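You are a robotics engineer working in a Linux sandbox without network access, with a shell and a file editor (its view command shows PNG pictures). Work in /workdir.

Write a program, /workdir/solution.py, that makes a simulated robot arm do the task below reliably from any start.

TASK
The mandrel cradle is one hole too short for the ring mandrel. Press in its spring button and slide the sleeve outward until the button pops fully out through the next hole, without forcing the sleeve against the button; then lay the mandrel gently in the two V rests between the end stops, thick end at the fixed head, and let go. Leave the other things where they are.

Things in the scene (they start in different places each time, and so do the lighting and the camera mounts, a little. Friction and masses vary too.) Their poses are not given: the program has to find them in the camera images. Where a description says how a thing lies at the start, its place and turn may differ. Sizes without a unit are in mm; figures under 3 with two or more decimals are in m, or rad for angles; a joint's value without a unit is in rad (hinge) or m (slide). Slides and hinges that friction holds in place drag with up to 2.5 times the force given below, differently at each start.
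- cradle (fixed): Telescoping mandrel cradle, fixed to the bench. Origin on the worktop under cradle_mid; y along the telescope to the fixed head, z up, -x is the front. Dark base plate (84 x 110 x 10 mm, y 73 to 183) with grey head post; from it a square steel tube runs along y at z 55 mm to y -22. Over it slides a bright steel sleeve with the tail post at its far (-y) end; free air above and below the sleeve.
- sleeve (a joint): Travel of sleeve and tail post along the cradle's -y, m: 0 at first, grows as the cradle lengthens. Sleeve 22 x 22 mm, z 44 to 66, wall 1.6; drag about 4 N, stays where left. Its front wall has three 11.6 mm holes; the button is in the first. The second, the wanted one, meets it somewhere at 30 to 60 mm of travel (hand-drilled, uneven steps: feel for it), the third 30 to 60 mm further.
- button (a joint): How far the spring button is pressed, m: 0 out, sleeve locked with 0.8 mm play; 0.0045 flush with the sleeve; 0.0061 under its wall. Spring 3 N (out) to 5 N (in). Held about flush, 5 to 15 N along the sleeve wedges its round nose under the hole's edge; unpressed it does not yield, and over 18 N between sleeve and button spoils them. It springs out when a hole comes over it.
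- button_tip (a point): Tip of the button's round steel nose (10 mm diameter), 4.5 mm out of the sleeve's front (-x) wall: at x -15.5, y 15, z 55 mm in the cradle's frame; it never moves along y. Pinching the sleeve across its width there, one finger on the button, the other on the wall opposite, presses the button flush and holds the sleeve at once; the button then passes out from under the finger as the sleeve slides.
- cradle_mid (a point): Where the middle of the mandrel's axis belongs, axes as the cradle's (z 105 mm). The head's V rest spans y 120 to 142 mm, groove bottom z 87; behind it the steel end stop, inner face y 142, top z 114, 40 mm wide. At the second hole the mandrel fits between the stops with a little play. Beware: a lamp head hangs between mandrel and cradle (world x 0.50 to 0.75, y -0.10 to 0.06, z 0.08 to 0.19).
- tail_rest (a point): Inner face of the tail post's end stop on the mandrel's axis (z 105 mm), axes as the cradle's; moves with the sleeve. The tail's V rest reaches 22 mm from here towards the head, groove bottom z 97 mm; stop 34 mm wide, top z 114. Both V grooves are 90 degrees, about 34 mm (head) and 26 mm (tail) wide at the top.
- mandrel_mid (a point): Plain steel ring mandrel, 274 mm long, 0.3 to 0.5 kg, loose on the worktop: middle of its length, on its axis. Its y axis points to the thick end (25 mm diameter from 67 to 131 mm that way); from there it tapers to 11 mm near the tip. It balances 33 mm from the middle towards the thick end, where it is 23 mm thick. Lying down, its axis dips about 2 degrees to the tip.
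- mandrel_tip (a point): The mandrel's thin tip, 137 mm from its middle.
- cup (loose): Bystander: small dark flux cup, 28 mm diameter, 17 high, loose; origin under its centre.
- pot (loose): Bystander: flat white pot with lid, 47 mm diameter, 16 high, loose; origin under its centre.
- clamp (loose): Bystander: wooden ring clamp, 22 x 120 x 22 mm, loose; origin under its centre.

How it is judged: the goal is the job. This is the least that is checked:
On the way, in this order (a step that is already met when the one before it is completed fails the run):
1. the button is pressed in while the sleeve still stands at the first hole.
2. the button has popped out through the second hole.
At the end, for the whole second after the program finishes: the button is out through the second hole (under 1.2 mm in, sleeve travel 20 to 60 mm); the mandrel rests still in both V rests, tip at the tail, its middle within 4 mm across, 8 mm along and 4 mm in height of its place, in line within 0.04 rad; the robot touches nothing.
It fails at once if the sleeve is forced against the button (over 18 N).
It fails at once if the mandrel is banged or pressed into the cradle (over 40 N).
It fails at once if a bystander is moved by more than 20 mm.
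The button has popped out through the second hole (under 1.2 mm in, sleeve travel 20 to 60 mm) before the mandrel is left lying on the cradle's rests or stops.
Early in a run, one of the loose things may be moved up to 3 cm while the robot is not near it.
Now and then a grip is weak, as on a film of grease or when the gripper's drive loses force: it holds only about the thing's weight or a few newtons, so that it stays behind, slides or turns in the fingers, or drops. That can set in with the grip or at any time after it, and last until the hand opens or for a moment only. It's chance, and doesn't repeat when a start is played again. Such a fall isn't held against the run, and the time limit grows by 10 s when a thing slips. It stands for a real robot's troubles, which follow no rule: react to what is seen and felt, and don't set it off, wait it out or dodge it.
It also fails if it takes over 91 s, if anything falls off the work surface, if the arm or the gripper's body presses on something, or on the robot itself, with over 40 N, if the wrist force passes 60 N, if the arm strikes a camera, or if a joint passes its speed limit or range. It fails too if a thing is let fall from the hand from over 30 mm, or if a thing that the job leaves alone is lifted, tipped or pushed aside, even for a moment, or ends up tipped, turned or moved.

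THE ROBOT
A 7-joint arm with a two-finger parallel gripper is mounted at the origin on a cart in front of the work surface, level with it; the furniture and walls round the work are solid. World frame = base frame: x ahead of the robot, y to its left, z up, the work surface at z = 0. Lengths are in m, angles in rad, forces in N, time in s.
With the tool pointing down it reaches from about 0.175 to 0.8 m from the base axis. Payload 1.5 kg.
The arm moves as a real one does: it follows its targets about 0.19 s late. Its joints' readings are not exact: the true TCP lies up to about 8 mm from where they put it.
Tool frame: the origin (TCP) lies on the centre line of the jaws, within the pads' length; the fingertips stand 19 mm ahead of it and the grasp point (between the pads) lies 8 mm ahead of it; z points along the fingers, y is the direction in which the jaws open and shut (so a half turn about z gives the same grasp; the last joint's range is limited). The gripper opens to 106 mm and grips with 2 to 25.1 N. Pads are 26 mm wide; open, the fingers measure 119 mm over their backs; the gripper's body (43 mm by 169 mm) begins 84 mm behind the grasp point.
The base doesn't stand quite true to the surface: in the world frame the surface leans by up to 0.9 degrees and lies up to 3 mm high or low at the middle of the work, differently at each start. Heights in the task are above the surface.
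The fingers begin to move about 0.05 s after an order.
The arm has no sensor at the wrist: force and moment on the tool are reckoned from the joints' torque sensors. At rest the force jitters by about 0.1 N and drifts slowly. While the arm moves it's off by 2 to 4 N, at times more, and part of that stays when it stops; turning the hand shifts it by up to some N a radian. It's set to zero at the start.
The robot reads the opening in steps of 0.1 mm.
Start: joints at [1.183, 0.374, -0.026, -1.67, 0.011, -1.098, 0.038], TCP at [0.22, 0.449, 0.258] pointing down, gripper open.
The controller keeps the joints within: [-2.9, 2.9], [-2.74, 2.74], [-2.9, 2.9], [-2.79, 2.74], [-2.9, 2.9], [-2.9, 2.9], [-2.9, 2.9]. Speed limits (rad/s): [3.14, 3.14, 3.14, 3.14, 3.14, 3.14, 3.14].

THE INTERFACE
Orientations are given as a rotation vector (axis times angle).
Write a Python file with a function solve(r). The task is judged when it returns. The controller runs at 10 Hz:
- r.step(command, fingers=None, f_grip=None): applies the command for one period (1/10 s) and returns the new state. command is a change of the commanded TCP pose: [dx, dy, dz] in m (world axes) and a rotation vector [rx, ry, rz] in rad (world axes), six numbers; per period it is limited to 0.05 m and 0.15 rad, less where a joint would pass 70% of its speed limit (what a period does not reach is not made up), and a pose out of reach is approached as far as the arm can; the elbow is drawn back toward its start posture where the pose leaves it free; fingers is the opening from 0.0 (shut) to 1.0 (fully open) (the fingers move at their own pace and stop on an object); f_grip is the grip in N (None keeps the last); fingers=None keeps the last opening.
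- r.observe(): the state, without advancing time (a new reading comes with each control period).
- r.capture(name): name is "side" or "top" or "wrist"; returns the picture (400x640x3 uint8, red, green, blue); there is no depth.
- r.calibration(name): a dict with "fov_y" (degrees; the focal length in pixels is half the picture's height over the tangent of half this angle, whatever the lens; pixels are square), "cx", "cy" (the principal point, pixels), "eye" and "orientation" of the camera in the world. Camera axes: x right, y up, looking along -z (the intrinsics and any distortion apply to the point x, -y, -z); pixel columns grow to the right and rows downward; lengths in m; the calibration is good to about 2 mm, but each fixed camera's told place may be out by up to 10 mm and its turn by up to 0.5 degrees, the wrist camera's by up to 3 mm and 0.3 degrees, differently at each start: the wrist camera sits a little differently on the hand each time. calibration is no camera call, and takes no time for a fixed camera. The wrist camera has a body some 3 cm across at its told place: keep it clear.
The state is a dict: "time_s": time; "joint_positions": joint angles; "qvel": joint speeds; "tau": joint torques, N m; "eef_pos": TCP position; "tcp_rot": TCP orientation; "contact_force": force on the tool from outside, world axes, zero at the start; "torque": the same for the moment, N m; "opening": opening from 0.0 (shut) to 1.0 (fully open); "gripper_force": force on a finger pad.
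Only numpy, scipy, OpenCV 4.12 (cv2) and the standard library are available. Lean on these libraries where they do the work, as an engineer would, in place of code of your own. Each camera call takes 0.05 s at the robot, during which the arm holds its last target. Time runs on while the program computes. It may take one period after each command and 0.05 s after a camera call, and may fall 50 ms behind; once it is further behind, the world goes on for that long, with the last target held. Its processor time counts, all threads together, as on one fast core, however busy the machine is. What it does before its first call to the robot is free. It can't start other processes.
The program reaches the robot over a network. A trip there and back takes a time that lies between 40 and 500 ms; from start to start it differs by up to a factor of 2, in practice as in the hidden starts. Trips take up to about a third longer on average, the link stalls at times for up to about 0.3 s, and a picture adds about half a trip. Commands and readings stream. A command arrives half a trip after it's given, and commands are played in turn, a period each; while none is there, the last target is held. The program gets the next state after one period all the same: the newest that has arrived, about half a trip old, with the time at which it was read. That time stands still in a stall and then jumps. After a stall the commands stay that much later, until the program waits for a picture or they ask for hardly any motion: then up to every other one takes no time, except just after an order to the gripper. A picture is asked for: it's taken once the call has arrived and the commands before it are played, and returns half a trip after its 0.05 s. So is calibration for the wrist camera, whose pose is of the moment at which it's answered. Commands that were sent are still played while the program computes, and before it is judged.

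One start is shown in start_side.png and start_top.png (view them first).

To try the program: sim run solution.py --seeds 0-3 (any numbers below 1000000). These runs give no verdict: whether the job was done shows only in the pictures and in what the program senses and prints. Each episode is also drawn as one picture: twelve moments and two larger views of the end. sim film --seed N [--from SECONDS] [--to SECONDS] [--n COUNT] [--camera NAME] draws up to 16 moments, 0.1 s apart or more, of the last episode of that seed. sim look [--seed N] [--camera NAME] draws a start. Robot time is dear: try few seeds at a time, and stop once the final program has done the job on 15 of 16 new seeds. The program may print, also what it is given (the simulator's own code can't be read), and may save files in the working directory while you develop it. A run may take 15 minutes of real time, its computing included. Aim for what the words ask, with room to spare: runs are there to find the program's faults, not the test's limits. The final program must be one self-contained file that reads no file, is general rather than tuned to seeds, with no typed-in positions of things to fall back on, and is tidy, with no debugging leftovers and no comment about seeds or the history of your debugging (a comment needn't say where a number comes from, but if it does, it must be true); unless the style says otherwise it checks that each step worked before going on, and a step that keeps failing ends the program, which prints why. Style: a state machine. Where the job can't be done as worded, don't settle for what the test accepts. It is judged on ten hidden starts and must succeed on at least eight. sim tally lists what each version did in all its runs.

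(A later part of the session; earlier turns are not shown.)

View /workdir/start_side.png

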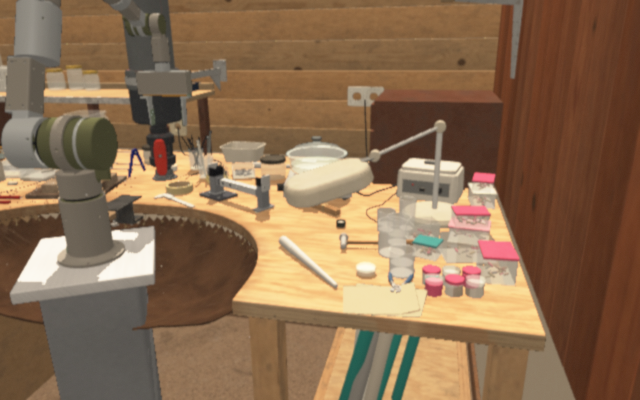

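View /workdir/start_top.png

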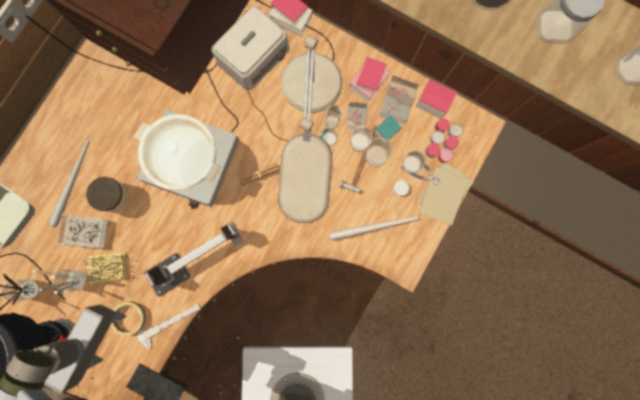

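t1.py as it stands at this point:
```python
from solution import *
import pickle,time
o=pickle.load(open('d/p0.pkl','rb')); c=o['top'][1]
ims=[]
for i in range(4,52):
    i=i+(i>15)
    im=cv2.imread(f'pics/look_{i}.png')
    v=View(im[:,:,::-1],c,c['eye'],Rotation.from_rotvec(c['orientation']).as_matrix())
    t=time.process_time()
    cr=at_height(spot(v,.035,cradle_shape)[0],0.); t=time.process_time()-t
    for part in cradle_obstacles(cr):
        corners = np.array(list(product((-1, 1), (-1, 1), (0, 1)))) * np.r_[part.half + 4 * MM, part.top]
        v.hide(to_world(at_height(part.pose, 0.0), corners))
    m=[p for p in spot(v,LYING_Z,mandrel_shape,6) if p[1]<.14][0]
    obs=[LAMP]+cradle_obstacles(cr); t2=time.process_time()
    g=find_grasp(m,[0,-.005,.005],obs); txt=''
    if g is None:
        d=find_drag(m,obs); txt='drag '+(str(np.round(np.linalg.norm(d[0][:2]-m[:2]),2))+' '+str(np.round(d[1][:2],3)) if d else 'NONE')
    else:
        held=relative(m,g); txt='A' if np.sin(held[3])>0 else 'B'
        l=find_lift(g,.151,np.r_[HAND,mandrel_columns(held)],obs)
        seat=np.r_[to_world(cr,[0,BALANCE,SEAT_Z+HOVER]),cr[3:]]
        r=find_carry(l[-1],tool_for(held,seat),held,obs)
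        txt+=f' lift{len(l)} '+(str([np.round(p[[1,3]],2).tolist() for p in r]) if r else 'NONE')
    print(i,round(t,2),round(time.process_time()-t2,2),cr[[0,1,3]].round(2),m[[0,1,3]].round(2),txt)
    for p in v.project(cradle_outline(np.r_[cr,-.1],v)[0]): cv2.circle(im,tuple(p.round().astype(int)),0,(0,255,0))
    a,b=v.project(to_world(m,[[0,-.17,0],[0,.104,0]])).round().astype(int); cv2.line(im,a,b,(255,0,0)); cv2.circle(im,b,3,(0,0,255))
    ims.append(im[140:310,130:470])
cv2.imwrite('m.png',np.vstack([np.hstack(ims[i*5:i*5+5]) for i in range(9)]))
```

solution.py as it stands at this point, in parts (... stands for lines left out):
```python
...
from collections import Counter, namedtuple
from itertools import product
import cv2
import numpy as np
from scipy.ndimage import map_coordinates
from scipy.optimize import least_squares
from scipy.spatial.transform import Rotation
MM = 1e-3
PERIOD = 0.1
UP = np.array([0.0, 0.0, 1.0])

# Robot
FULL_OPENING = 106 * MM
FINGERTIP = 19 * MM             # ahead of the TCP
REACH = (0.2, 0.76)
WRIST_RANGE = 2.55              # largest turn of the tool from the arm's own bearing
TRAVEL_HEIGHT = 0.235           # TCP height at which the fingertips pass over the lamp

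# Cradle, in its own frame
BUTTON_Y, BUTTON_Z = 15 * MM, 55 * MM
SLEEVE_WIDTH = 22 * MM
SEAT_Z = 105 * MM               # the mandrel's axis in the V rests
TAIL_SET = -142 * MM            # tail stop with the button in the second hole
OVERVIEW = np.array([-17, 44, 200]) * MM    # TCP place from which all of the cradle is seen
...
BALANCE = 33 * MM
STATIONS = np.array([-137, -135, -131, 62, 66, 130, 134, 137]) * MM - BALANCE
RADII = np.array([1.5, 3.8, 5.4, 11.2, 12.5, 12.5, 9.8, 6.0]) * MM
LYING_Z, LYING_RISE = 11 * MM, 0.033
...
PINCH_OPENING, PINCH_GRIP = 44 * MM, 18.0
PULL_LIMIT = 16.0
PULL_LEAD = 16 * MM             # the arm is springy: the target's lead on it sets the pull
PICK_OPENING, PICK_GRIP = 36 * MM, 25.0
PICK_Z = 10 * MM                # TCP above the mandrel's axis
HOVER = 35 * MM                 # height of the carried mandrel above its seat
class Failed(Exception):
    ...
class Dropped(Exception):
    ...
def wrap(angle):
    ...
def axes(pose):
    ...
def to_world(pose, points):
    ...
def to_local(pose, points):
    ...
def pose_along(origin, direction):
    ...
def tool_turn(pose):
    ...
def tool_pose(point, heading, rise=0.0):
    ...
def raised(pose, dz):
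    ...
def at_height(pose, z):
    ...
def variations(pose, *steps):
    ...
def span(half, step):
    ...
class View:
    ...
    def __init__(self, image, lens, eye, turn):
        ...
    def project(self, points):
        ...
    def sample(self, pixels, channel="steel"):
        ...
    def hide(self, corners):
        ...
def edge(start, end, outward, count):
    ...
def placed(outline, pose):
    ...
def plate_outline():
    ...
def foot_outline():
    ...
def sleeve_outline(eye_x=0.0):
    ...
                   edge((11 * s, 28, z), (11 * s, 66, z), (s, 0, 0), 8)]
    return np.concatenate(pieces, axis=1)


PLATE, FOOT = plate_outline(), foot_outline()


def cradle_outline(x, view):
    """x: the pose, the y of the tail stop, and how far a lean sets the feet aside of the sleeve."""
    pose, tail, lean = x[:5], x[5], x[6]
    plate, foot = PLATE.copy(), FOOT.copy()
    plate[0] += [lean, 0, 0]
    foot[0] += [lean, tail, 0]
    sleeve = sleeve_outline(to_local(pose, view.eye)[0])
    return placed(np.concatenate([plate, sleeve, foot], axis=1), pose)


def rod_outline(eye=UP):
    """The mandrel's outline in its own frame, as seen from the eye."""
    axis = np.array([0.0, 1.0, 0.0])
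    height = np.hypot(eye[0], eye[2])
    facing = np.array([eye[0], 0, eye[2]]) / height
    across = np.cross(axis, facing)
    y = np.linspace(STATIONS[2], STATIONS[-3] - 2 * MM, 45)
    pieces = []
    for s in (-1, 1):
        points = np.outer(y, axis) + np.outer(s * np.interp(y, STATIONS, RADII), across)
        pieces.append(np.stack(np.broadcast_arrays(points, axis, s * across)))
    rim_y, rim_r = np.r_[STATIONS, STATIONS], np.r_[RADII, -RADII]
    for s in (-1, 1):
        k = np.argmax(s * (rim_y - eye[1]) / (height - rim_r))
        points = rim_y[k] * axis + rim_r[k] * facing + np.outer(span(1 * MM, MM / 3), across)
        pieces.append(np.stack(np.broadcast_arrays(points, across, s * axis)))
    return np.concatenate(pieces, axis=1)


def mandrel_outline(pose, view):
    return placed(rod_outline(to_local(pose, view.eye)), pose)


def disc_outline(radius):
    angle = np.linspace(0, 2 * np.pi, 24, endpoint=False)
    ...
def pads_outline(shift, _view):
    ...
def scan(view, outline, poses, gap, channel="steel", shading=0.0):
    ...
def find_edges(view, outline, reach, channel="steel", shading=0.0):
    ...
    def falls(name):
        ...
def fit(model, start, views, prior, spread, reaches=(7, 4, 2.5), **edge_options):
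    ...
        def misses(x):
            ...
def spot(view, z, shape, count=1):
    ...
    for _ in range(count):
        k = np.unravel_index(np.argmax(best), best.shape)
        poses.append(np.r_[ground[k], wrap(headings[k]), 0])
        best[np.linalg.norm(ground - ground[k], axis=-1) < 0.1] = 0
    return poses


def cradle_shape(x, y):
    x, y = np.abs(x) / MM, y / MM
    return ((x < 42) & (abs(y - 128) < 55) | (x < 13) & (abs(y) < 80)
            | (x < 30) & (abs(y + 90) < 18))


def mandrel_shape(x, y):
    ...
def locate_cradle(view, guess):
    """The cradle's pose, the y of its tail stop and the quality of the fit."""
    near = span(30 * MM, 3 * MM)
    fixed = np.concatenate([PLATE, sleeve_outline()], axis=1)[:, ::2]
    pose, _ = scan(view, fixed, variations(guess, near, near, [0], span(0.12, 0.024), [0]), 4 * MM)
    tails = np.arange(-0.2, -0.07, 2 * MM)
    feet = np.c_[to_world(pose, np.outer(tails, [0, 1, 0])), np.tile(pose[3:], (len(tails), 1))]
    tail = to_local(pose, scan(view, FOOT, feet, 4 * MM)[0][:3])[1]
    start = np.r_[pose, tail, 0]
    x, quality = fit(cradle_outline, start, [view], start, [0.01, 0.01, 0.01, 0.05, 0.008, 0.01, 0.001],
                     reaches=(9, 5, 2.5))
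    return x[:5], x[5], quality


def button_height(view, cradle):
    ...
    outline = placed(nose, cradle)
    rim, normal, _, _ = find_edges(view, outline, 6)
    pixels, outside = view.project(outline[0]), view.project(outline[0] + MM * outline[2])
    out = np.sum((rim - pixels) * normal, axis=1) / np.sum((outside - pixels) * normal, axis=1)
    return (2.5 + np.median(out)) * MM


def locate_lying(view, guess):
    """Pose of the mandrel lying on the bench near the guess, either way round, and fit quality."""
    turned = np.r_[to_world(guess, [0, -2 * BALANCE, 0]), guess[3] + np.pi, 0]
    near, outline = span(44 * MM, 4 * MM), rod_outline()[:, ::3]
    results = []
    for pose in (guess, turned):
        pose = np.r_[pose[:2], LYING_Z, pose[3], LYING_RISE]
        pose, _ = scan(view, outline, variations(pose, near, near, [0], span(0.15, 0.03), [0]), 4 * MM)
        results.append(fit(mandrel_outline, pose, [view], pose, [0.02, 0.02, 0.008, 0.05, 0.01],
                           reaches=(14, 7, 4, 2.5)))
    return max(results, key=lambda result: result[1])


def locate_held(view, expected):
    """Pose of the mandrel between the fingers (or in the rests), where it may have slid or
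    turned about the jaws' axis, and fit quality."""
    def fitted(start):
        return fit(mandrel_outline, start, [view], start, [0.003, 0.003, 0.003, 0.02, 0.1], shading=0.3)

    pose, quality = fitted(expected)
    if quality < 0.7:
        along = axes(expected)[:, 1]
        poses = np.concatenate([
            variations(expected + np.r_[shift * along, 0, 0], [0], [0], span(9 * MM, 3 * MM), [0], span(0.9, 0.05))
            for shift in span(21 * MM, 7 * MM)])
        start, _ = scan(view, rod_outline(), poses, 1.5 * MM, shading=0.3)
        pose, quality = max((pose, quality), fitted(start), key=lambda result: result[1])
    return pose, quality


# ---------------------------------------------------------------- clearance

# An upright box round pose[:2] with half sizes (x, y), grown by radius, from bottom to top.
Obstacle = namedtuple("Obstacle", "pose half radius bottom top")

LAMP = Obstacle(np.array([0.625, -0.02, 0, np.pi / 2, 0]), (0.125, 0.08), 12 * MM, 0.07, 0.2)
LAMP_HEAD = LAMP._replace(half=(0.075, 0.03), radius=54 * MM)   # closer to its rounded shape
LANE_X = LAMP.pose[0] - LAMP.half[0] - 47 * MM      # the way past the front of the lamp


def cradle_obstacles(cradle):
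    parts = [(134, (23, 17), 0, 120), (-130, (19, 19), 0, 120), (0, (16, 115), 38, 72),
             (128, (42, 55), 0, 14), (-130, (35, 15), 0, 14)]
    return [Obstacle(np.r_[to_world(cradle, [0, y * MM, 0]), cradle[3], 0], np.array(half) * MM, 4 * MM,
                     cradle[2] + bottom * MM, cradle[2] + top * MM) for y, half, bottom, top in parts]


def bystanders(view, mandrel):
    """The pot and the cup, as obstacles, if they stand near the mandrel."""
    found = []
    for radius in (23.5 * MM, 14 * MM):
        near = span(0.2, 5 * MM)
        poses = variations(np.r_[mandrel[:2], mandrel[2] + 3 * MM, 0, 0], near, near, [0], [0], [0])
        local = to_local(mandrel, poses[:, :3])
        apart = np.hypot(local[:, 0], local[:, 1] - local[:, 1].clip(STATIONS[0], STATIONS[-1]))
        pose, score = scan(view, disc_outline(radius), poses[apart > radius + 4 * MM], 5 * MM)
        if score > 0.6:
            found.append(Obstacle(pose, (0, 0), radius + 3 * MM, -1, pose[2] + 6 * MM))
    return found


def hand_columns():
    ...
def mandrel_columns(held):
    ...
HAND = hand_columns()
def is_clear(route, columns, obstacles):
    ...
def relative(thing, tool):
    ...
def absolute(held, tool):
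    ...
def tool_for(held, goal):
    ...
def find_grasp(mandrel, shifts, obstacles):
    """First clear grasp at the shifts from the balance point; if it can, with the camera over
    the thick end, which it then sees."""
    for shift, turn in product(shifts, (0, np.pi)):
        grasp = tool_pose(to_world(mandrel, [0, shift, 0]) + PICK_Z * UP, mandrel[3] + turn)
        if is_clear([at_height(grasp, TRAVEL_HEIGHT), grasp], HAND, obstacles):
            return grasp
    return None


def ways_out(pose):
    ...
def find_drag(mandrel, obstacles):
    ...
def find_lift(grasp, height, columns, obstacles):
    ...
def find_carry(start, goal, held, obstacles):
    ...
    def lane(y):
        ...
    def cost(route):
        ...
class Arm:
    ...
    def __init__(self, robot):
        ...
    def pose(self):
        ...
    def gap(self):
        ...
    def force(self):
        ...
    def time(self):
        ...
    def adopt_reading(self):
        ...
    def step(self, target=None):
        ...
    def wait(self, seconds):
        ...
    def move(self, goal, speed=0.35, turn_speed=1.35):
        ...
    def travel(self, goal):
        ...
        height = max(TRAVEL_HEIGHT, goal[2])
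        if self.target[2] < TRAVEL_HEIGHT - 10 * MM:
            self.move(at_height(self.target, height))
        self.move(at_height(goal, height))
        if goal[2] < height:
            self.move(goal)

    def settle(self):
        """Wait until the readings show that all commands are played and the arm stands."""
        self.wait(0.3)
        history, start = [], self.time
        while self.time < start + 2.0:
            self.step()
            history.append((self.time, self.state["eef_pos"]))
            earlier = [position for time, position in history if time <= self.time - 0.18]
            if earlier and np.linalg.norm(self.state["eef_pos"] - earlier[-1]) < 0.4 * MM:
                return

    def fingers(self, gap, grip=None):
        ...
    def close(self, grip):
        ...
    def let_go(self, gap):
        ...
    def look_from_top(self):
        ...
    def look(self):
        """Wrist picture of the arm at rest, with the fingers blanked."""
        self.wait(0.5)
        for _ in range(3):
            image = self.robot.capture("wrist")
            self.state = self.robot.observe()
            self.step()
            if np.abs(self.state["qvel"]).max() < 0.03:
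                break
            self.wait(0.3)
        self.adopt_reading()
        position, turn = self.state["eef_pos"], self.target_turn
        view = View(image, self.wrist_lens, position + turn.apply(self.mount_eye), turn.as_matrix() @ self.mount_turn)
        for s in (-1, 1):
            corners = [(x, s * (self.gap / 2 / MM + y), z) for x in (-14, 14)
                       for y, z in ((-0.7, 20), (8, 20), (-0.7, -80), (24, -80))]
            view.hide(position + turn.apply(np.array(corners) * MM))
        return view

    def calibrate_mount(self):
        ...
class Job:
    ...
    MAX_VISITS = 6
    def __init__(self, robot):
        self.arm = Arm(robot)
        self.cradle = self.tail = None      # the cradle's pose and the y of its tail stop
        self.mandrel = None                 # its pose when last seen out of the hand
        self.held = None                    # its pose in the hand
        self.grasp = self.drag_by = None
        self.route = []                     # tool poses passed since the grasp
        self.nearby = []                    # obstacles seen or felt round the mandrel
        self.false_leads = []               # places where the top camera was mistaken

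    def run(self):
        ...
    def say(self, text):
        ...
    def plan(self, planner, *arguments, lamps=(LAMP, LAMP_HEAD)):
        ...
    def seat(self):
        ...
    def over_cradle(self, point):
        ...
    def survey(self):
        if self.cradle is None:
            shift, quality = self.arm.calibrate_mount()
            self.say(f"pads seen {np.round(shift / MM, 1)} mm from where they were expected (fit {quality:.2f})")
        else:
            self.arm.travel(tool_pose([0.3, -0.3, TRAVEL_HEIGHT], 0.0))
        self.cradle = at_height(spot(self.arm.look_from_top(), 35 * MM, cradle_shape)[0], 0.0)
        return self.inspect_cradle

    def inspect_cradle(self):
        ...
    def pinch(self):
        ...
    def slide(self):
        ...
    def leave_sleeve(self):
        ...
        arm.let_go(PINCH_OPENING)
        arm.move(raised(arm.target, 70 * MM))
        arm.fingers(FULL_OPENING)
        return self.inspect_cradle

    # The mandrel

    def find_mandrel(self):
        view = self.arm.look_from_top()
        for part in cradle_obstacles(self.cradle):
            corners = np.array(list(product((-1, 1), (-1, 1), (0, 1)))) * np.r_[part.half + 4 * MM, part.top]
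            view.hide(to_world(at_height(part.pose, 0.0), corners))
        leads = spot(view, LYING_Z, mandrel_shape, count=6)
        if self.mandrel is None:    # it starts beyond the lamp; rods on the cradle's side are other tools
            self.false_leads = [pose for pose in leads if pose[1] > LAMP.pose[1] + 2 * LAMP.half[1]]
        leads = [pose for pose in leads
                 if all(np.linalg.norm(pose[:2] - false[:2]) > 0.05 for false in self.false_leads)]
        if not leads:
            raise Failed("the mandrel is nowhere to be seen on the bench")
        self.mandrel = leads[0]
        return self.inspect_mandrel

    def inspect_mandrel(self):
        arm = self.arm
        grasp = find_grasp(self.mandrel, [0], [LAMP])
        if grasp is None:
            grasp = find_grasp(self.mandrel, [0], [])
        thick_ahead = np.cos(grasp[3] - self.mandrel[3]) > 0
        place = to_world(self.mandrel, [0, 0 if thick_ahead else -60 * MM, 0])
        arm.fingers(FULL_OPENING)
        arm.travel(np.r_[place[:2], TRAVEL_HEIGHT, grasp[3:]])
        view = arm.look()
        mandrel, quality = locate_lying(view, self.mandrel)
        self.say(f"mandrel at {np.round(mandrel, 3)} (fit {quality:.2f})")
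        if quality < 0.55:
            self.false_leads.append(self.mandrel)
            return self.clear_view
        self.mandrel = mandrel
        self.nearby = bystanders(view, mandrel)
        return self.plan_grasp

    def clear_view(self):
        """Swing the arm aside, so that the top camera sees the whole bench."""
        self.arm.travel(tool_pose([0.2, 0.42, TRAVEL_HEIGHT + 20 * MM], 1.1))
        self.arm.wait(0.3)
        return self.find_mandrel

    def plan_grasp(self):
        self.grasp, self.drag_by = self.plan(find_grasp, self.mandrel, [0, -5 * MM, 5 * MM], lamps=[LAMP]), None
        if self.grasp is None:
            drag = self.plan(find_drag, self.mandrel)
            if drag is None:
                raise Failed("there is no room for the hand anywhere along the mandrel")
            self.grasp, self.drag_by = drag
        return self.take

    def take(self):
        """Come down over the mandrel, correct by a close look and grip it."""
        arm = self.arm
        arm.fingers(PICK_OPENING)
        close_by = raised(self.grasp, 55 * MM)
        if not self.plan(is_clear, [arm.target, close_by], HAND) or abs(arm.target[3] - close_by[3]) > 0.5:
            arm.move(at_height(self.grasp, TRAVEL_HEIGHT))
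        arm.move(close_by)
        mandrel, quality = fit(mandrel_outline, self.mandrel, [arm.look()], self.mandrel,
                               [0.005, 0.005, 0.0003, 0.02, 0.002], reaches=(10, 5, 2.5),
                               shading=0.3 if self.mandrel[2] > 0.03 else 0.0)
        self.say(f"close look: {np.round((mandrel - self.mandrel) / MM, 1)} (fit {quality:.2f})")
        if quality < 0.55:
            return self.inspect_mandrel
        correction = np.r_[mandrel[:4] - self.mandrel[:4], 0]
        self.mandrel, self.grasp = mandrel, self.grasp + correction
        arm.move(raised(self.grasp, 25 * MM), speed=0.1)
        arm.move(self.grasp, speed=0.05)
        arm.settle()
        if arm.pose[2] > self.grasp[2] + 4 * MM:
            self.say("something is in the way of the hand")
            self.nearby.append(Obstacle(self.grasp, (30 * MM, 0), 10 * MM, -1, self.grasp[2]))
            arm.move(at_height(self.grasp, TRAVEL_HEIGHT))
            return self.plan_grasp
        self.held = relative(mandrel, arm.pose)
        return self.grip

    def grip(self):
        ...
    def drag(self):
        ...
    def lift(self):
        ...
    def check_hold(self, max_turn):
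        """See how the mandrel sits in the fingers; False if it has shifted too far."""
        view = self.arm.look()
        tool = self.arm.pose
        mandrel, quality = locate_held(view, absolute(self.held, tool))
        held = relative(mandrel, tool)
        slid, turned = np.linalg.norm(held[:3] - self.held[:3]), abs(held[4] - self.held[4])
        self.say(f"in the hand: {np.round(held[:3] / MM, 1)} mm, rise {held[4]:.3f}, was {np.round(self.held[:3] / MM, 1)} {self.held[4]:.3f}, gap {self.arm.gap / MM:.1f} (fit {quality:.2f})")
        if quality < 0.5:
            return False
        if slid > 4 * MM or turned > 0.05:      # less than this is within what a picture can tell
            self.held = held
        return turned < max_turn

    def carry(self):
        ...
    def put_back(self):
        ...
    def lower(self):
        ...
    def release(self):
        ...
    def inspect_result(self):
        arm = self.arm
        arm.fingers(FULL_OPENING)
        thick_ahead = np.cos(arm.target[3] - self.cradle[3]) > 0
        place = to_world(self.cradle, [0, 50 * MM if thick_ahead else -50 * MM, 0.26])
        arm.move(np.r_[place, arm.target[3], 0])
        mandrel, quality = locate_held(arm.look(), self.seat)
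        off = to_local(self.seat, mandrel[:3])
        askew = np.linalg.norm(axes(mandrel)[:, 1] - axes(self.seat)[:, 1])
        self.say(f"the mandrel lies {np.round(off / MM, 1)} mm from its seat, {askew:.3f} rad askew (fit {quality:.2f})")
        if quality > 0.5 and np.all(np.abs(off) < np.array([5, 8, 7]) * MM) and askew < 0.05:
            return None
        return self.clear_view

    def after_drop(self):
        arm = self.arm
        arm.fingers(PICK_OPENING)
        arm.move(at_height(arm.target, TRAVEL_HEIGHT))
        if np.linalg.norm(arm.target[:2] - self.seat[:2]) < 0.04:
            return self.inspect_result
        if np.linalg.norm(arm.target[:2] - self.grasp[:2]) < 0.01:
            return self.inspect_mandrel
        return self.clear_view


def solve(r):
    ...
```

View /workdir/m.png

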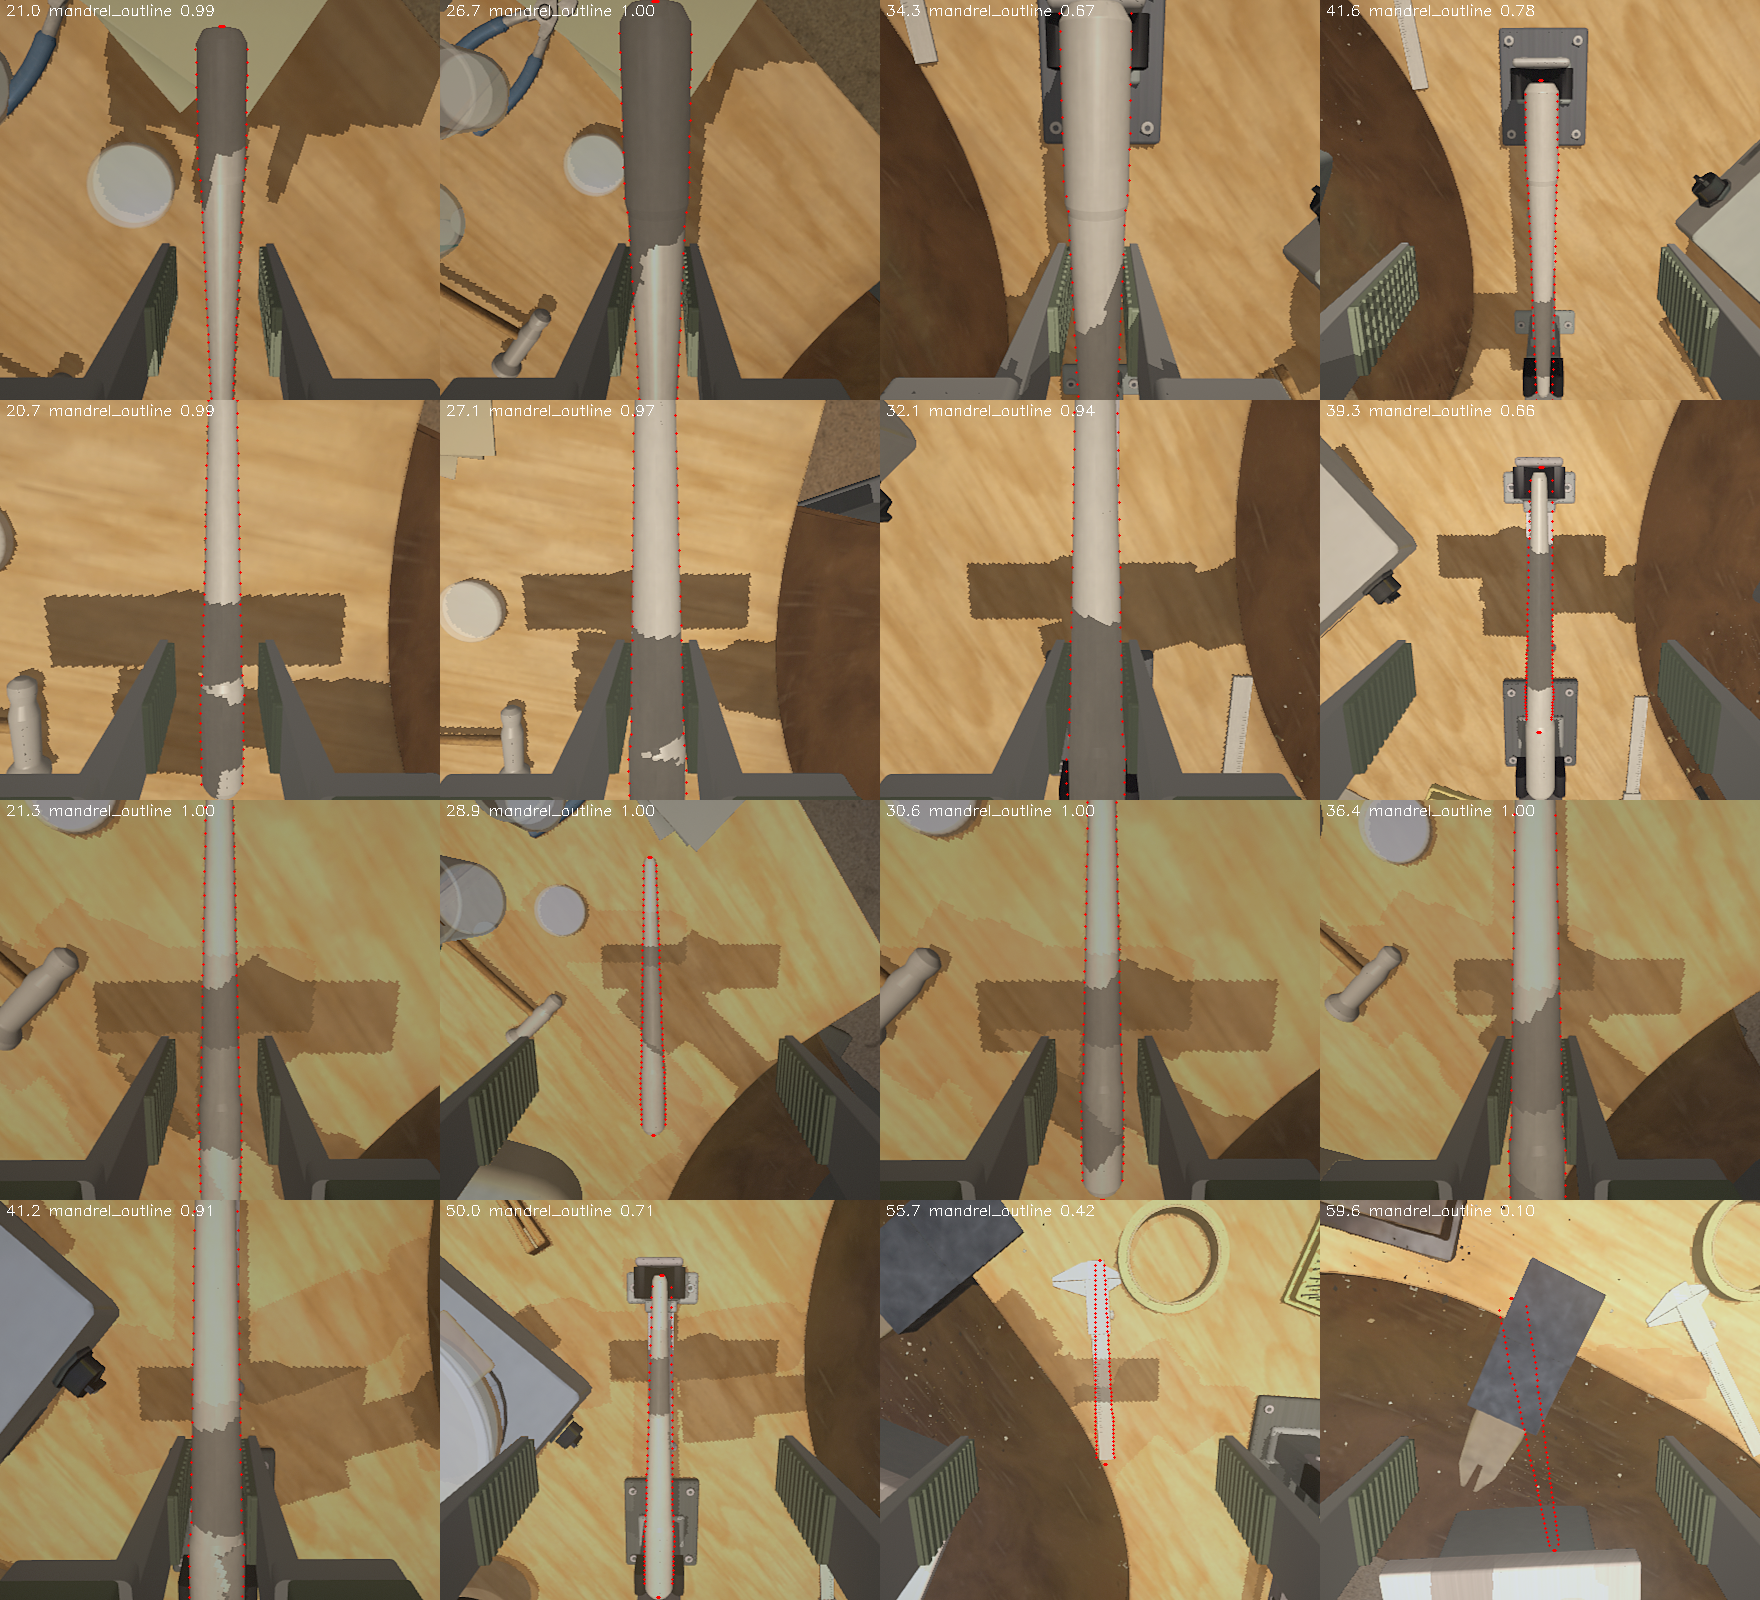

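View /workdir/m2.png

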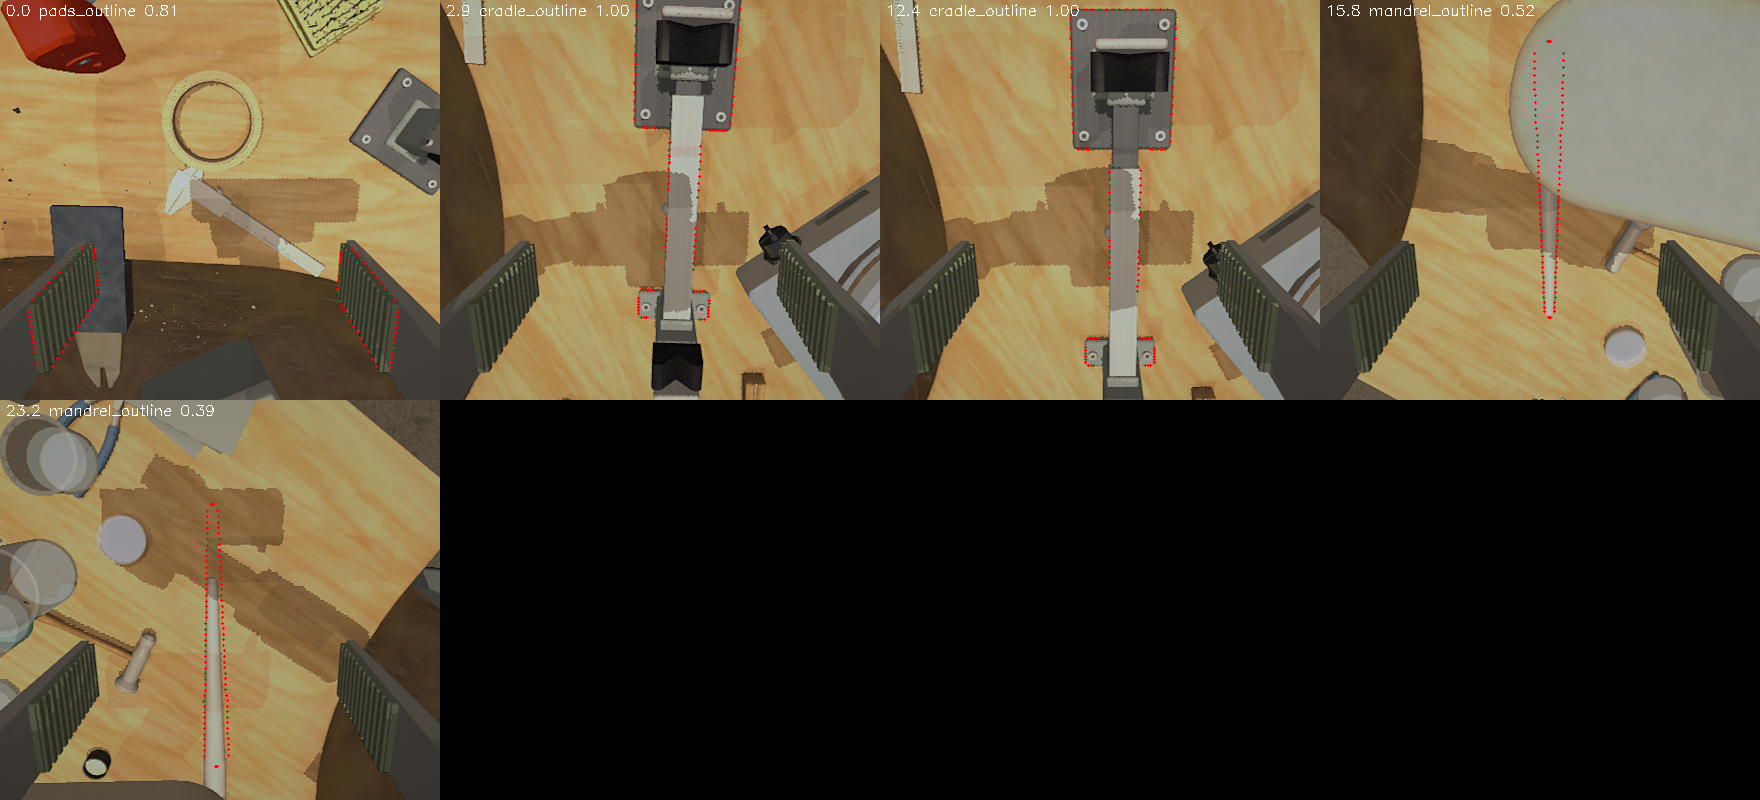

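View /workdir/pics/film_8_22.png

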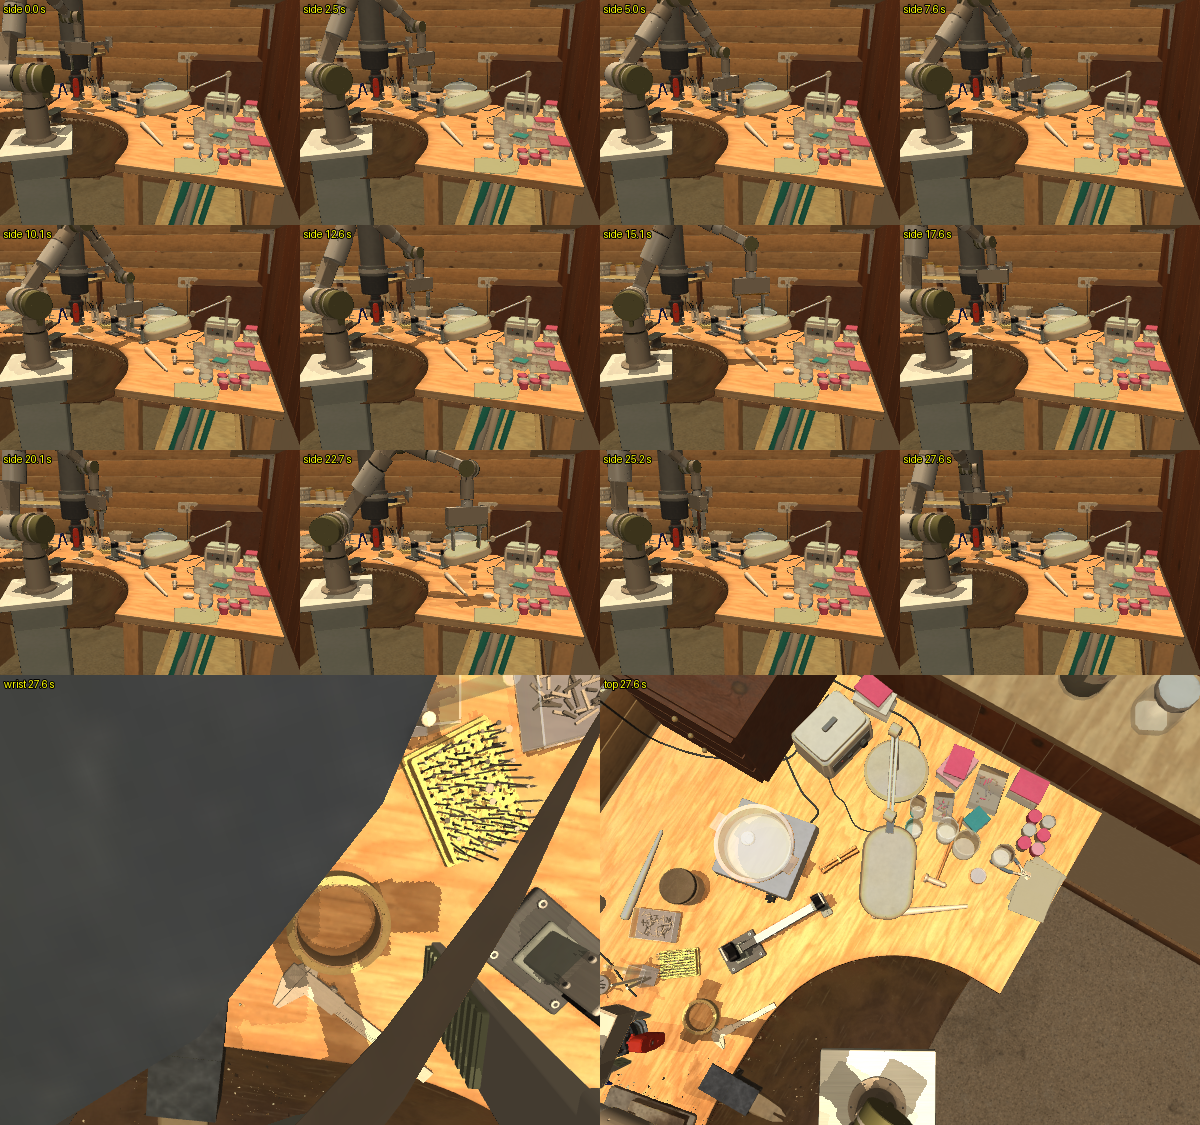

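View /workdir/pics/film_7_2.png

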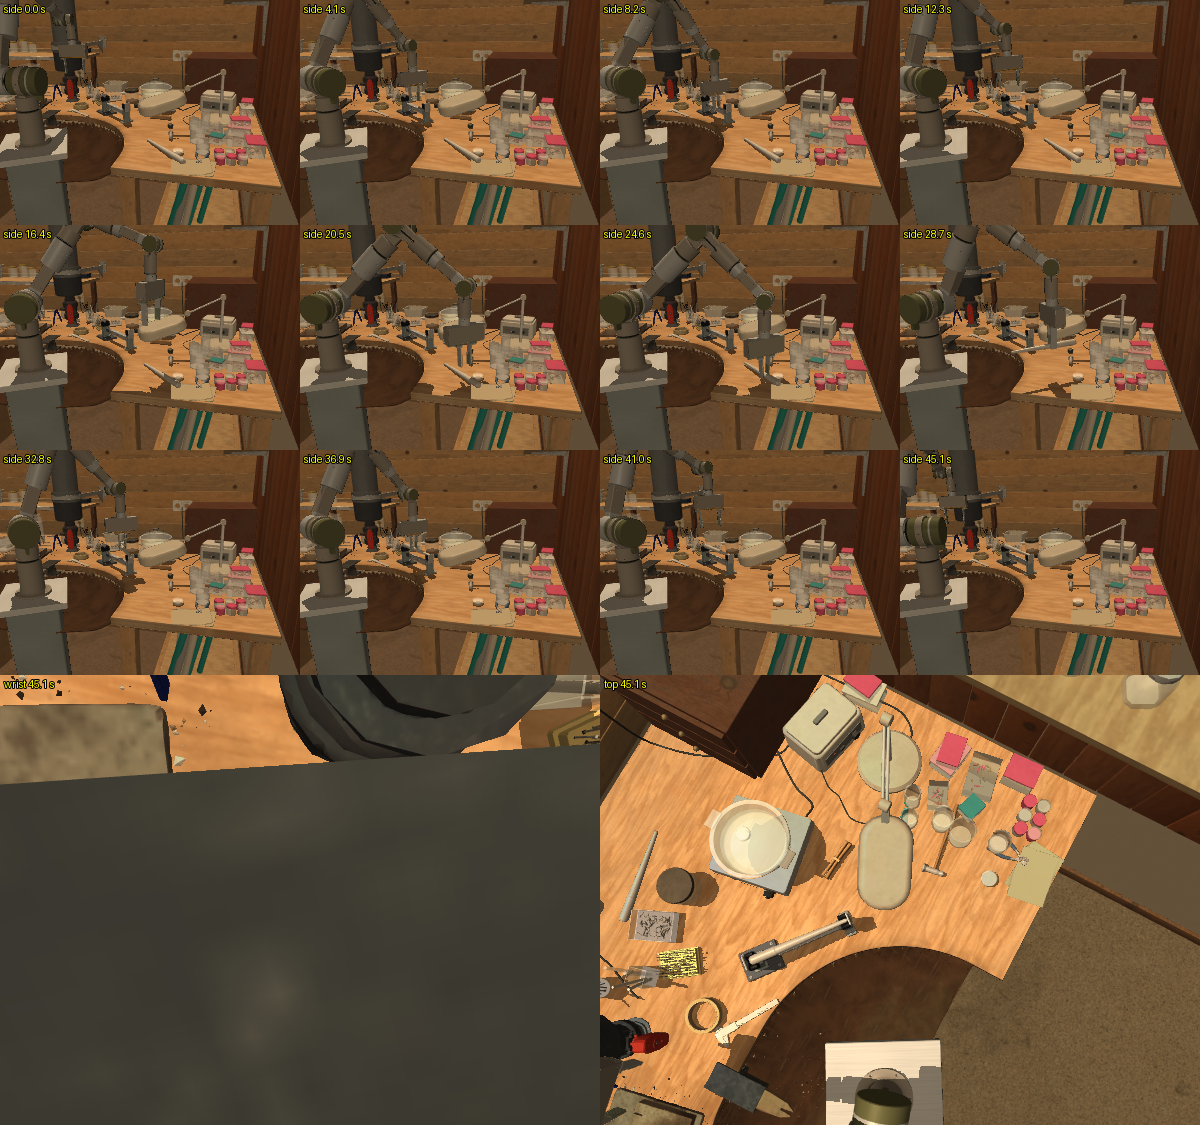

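```bash
cd /workdir; cat > ed.py <<'E'
s=open('solution.py').read()
def rep(a,b):
    global s
    assert s.count(a)>=1,a
    s=s.replace(a,b)
def between(a,b,new):
    global s
    i=s.index(a); j=s.index(b,i); s=s[:i]+new+s[j:]
def save(): open('solution.py','w').write(s)
E
python3 - <<'E'
exec(open('ed.py').read())
between("def spot(","def cradle_shape",'''def spot(view, z, shape, max_bearing):
    """Likeliest pose of a flat grey shape at height z, within reach and not further left than
    the bearing, and its contrast.  shape(x, y) tells which points of its frame belong to it."""
    cell = 4 * MM
    xs, ys = np.arange(0, 1.0, cell), np.arange(-0.9, 0.9, cell)
    ground = np.stack(np.meshgrid(xs, ys, [z], indexing="ij"), axis=-1)[:, :, 0]
    plan = view.sample(view.project(ground))
    plan = np.nan_to_num(plan - np.nanpercentile(plan, 25)).clip(-0.05, 0.4).astype(np.float32)
    x, y = np.meshgrid(span(0.2, cell / 2), span(0.2, cell / 2), indexing="ij")
    best, headings = np.zeros_like(plan), np.zeros_like(plan)
    for heading in np.radians(np.arange(0, 360, 4)):
        c, s = np.cos(heading), np.sin(heading)
        inside = cv2.blur(shape(x * s - y * c, x * c + y * s).astype(np.float32), (2, 2))[::2, ::2]
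        border = cv2.dilate(inside, np.ones((7, 7))) - inside
        score = cv2.filter2D(plan, -1, inside / inside.sum() - border / border.sum())
        headings[score > best] = heading
        best = np.maximum(best, score)
    radius, bearing = np.hypot(ground[..., 0], ground[..., 1]), np.arctan2(ground[..., 1], ground[..., 0])
    best[(radius < REACH[0]) | (radius > REACH[1]) | (bearing > max_bearing)] = 0
    k = np.unravel_index(np.argmax(best), best.shape)
    return np.r_[ground[k], wrap(headings[k]), 0], best[k]


''')
between("def locate_lying(","# ---------------------------------------------------------------- clearance",'''def locate_lying(view, guess):
    """Pose of the mandrel lying on the bench near the guess, either way round, and fit quality."""
    turned = np.r_[to_world(guess, [0, -2 * BALANCE, 0]), guess[3] + np.pi, 0]
    shifts = np.array(list(product(span(40 * MM, 4 * MM), span(84 * MM, 7 * MM), [0])))
    results = []
    for pose in (guess, turned):
        poses = np.concatenate([
            np.c_[to_world(pose, shifts)[:, :2], np.tile([LYING_Z, pose[3] + turn, LYING_RISE], (len(shifts), 1))]
            for turn in span(0.15, 0.03)])
        start, _ = scan(view, rod_outline()[:, ::3], poses, 4 * MM)
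        results.append(fit(mandrel_outline, start, [view], start, [0.02, 0.02, 0.008, 0.05, 0.005],
                           reaches=(14, 7, 4, 2.5)))
    return max(results, key=lambda result: result[1])


def locate_held(view, expected):
    """Pose of the mandrel between the fingers, where it may have sunk or turned about the jaws'
    axis, and fit quality."""
    across = axes(expected)[:, 0]

    def posed(change):
        return expected + np.r_[change[0] * across + change[1] * UP, change[2:]]

    def fitted(start):
        change, quality = fit(lambda change, view: mandrel_outline(posed(change), view), start, [view], start,
                              [0.001, 0.002, 0.01, 0.04], reaches=(5, 3, 2.5), shading=0.3)
        return posed(change), quality

    pose, quality = fitted(np.zeros(4))
    if quality < 0.7:
        poses = variations(expected, [0], [0], span(10 * MM, 2 * MM), [0], span(0.9, 0.04))
        start = scan(view, rod_outline(), poses, 1.5 * MM, shading=0.3)[0] - expected
        shifted, shifted_quality = fitted(np.r_[0, start[2], 0, start[4]])
        if shifted_quality > quality + 0.15:
            return shifted, shifted_quality
    return pose, quality


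def locate_seated(view, seat):
    """How far the mandrel lies across and along from the seat, and how well the worse of its
    two ends fits there.  Only the ends are used: they show bright against the black rests."""
    def ends(shift, view, keep=(True, True)):
        pose = np.r_[to_world(seat, [shift[0], shift[1], 0]), seat[3] + shift[2], seat[4]]
        outline = rod_outline(to_local(pose, view.eye), count=135)
        y = outline[0, :, 1] + BALANCE
        return placed(outline[:, keep[0] & (y < -117 * MM) | keep[1] & (y > 112 * MM)], pose)

    shift, _ = fit(ends, np.zeros(3), [view], np.zeros(3), [0.003, 0.005, 0.02], reaches=(7, 4, 2.5), channel="light")
    shares = []
    for keep in ((True, False), (False, True)):
        outline = ends(shift, view, keep)
        rim, _, _, found = find_edges(view, outline, 3, channel="light")
        shares.append(np.mean(found & (np.linalg.norm(rim - view.project(outline[0]), axis=1) < 1.6)))
    return shift, min(shares)


''')
rep("def rod_outline(eye=UP):","def rod_outline(eye=UP, count=45):")
rep("STATIONS[-3] - 2 * MM, 45)","STATIONS[-3] - 2 * MM, count)")
rep('''def bystanders(''','''def hull_points(obstacle):
    """Points whose convex hull is the obstacle."""
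    rim = disc_outline(obstacle.radius)[0]
    corners = np.array(list(product((-1, 1), (-1, 1), [0]))) * np.r_[obstacle.half, 0]
    flat = to_world(at_height(obstacle.pose, 0.0), (corners[:, None] + rim).reshape(-1, 3))
    return np.r_[flat + obstacle.bottom * UP, flat + obstacle.top * UP]


def bystanders(''')
rep('''        grasp = tool_pose(to_world(mandrel, [0, shift, 0]) + PICK_Z * UP, mandrel[3] + turn)
''','''        point = np.r_[to_world(mandrel, [0, shift, 0])[:2], mandrel[2] + PICK_Z]
        grasp = tool_pose(point, mandrel[3] + turn)
''')
rep('''            view.hide(position + turn.apply(np.array(corners) * MM))
''','''            view.hide(position + turn.apply(np.array(corners) * MM))
''')
rep("        self.false_leads = []               # places where the top camera was mistaken\n","")
rep('''            self.arm.travel(tool_pose([0.3, -0.3, TRAVEL_HEIGHT], 0.0))
        self.cradle = at_height(spot(self.arm.look_from_top(), 35 * MM, cradle_shape)[0], 0.0)
''','''            self.arm.draw_back()
        pose, contrast = spot(self.arm.look_from_top(), 35 * MM, cradle_shape, MAX_BEARING)
        self.say(f"cradle contrast {contrast:.2f}")
        self.cradle = at_height(pose, 0.0)
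''')
rep("WRIST_RANGE =","MAX_BEARING = 0.85              # further left, things hang over the bench\nWRIST_RANGE =")
rep('''    def settle(self):''','''    def draw_back(self):
        """Take the arm out of the top camera's view of the bench."""
        bearing = np.arctan2(self.target[1], self.target[0])
        self.travel(np.r_[0.27 * np.cos(bearing / 2), 0.27 * np.sin(bearing / 2), TRAVEL_HEIGHT,
                          self.target[3] - bearing / 2, 0])
        self.wait(0.3)

    def settle(self):''')
between("    def find_mandrel(self):","    def plan_grasp",'''    def find_mandrel(self):
        view = self.arm.look_from_top()
        for thing in [LAMP_HEAD] + cradle_obstacles(self.cradle):
            view.hide(hull_points(thing))
        # It starts on the far side of the lamp, and can only have been dropped short of the cradle's head.
        limit = LAMP.pose[:2] + [0, 0.15] if self.mandrel is None else self.seat[:2] + [0, 0.1]
        self.mandrel, contrast = spot(view, LYING_Z, mandrel_shape, np.arctan2(limit[1], limit[0]))
        self.say(f"mandrel lead {np.round(self.mandrel, 3)} contrast {contrast:.2f}")
        if contrast < 0.05:
            raise Failed("the mandrel is nowhere to be seen on the bench")
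        return self.inspect_mandrel

    def inspect_mandrel(self):
        """Look from the side that the grasp will be made from: near the lamp, the side away from it."""
        arm = self.arm
        grasp = find_grasp(self.mandrel, [0], [LAMP])
        if grasp is None:
            away = axes(self.mandrel)[:, 1] @ (self.mandrel - LAMP.pose)[:3] > 0
            grasp = tool_pose(self.mandrel[:3], self.mandrel[3] + (0 if away else np.pi))
        thick_ahead = np.cos(grasp[3] - self.mandrel[3]) > 0
        place = to_world(self.mandrel, [0, 0 if thick_ahead else -60 * MM, 0])
        arm.fingers(FULL_OPENING)
        arm.travel(np.r_[place[:2], TRAVEL_HEIGHT, grasp[3:]])
        view = arm.look()
        view.hide(hull_points(LAMP_HEAD))
        mandrel, quality = locate_lying(view, self.mandrel)
        self.say(f"mandrel at {np.round(mandrel, 3)} (fit {quality:.2f})")
        if quality < 0.6:
            return self.clear_view
        self.mandrel = mandrel
        self.nearby = bystanders(view, mandrel)
        return self.plan_grasp

    def clear_view(self):
        self.arm.draw_back()
        return self.find_mandrel

''')
rep("[0, -5 * MM, 5 * MM], lamps","np.array([0, -5, 5, -10, 10, -15]) * MM, lamps")
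rep('''        mandrel, quality = fit(mandrel_outline, self.mandrel, [arm.look()], self.mandrel,
                               [0.005, 0.005, 0.0003, 0.02, 0.002], reaches=(10, 5, 2.5),
                               shading=0.3 if self.mandrel[2] > 0.03 else 0.0)
''','''        mandrel, quality = locate_close(arm.look(), self.mandrel)
''')
rep('''def locate_held(''','''def locate_close(view, seen):
    """Correct the pose of the lying mandrel by a look from close by, which shows well where it
    lies across, but less well how high, and how far along only if an end is in the picture."""
    def posed(change):
        return np.r_[to_world(seen, change[:3]), seen[3] + change[3], seen[4]]

    change, quality = fit(lambda change, view: mandrel_outline(posed(change), view), np.zeros(4), [view],
                          np.zeros(4), [0.005, 0.001, 0.0007, 0.02], reaches=(10, 5, 2.5))
    return posed(change), quality


def locate_held(''')
rep("        if slid > 4 * MM or turned > 0.05:","        if slid > 4 * MM or turned > 0.12:")
between("        mandrel, quality = locate_held(arm.look(), self.seat)","    def after_drop",'''        (across, along, askew), quality = locate_seated(arm.look(), self.seat)
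        self.say(f"the mandrel lies {across / MM:.1f} mm across, {along / MM:.1f} mm along, "
                 f"{askew:.3f} rad askew (fit {quality:.2f})")
        if quality > 0.5 and abs(across) < 5 * MM and abs(along) < 7 * MM and abs(askew) < 0.03:
            return None
        return self.clear_view

''')
save()
E
cat > t4.py <<'E'
import pickle,glob; from solution import *
for f in sorted(glob.glob('d/run_*.pkl'))[:4]:
    F,L=pickle.load(open(f,'rb'))
    c=[x for x in F if x[0]=='cradle_outline'][-1][1]
    seat=np.r_[to_world(c[:5],[0,(c[5]-TAIL_SET)/2+BALANCE,SEAT_Z]),c[3:5]]
    fin=[x for x in F if x[0]=='mandrel_outline' and abs(x[3][2][2]-.39)<.015][0]
    v=View(*fin[3]); print(f,fin[5],locate_seated(v,seat))
    for d in ([0,0,.014,0,0],[0,0,.01,0,.08],[0,0,.01,0,-.06]): print('   ',d,locate_seated(v,seat-d))
E
python3 t4.py
python3 - <<'E'
t=open('t1.py').read()
t=t.replace("spot(v,.035,cradle_shape)[0]","(cc:=spot(v,.035,cradle_shape,.85))[0]").replace("m=[p for p in spot(v,LYING_Z,mandrel_shape,6) if p[1]<.14][0]","v.hide(hull_points(LAMP_HEAD)); m,mc=spot(v,LYING_Z,mandrel_shape,.2); v2=View(im[:,:,::-1],c,c['eye'],Rotation.from_rotvec(c['orientation']).as_matrix()); [v2.hide(hull_points(o)) for o in [LAMP_HEAD,Obstacle(m,(.02,.18),.01,0,.03)]+cradle_obstacles(cr)]; m2,mc2=spot(v2,LYING_Z,mandrel_shape,.8)").replace("print(i,round(t,2),","print(i,round(cc[1],2),round(mc,2),round(mc2,2),m2[:2].round(2),").replace(",txt)",",txt[:22])")
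open('t1.py','w').write(t)
E
python3 t1.py
```

```text
d/run_1799214642_1827.pkl 42.25 (array([0.00094182, 0.00236241, 0.00057385]), np.float64(1.0))
    [0, 0, 0.014, 0, 0] (array([0.00063886, 0.00310216, 0.00358106]), np.float64(0.4782608695652174))
    [0, 0, 0.01, 0, 0.08] (array([1.05977990e-03, 3.25814370e-03, 1.76437277e-05]), np.float64(0.6956521739130435))
    [0, 0, 0.01, 0, -0.06] (array([0.00099635, 0.0029834 , 0.00187222]), np.float64(0.34782608695652173))
d/run_1799214736_1906.pkl 39.3 (array([ 0.00129299, -0.00174511, -0.00054381]), np.float64(0.72))
    [0, 0, 0.014, 0, 0] (array([ 0.00145449, -0.00263393,  0.00061062]), np.float64(0.72))
    [0, 0, 0.01, 0, 0.08] (array([ 0.00118848, -0.00210604, -0.00024127]), np.float64(0.68))
    [0, 0, 0.01, 0, -0.06] (array([0.00168301, 0.00110822, 0.00246247]), np.float64(1.0))
d/run_1799214739_1905.pkl 41.575 (array([-6.53304788e-05, -4.57983464e-03,  1.19051631e-03]), np.float64(1.0))
    [0, 0, 0.014, 0, 0] (array([-0.00044584, -0.00386095, -0.00210971]), np.float64(0.43478260869565216))
    [0, 0, 0.01, 0, 0.08] (array([-0.00010772, -0.0040146 ,  0.00187538]), np.float64(0.6956521739130435))
    [0, 0, 0.01, 0, -0.06] (array([-0.00056836, -0.00406167, -0.00435668]), np.float64(0.34782608695652173))
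d/run_1799214756_1909.pkl 49.975 (array([ 1.51319163e-03, -2.91062813e-05,  6.03215568e-04]), np.float64(0.9565217391304348))
    [0, 0, 0.014, 0, 0] (array([ 0.00174204, -0.0010753 ,  0.00040661]), np.float64(0.72))
    [0, 0, 0.01, 0, 0.08] (array([ 0.00168078, -0.00064462, -0.0008316 ]), np.float64(0.84))
    [0, 0, 0.01, 0, -0.06] (array([ 0.00170025, -0.00156356,  0.00105636]), np.float64(0.84))
4 0.33 0.27 0.18 [0.6  0.36] 0.06 [0.53 0.23 2.23] [ 0.43 -0.22 -2.09] A lift3 [[-0.28, -2.09
Traceback (most recent call last):
  File "/workdir/t1.py", line 26, in <module>
    for p in v.project(cradle_outline(np.r_[cr,-.1],v)[0]): cv2.circle(im,tuple(p.round().astype(int)),0,(0,255,0))
                       ~~~~~~~~~~~~~~^^^^^^^^^^^^^^^^^
  File "/workdir/solution.py", line 193, in cradle_outline
    pose, tail, lean = x[:5], x[5], x[6]
                                    ~^^^
IndexError: index 6 is out of bounds for axis 0 with size 6
```

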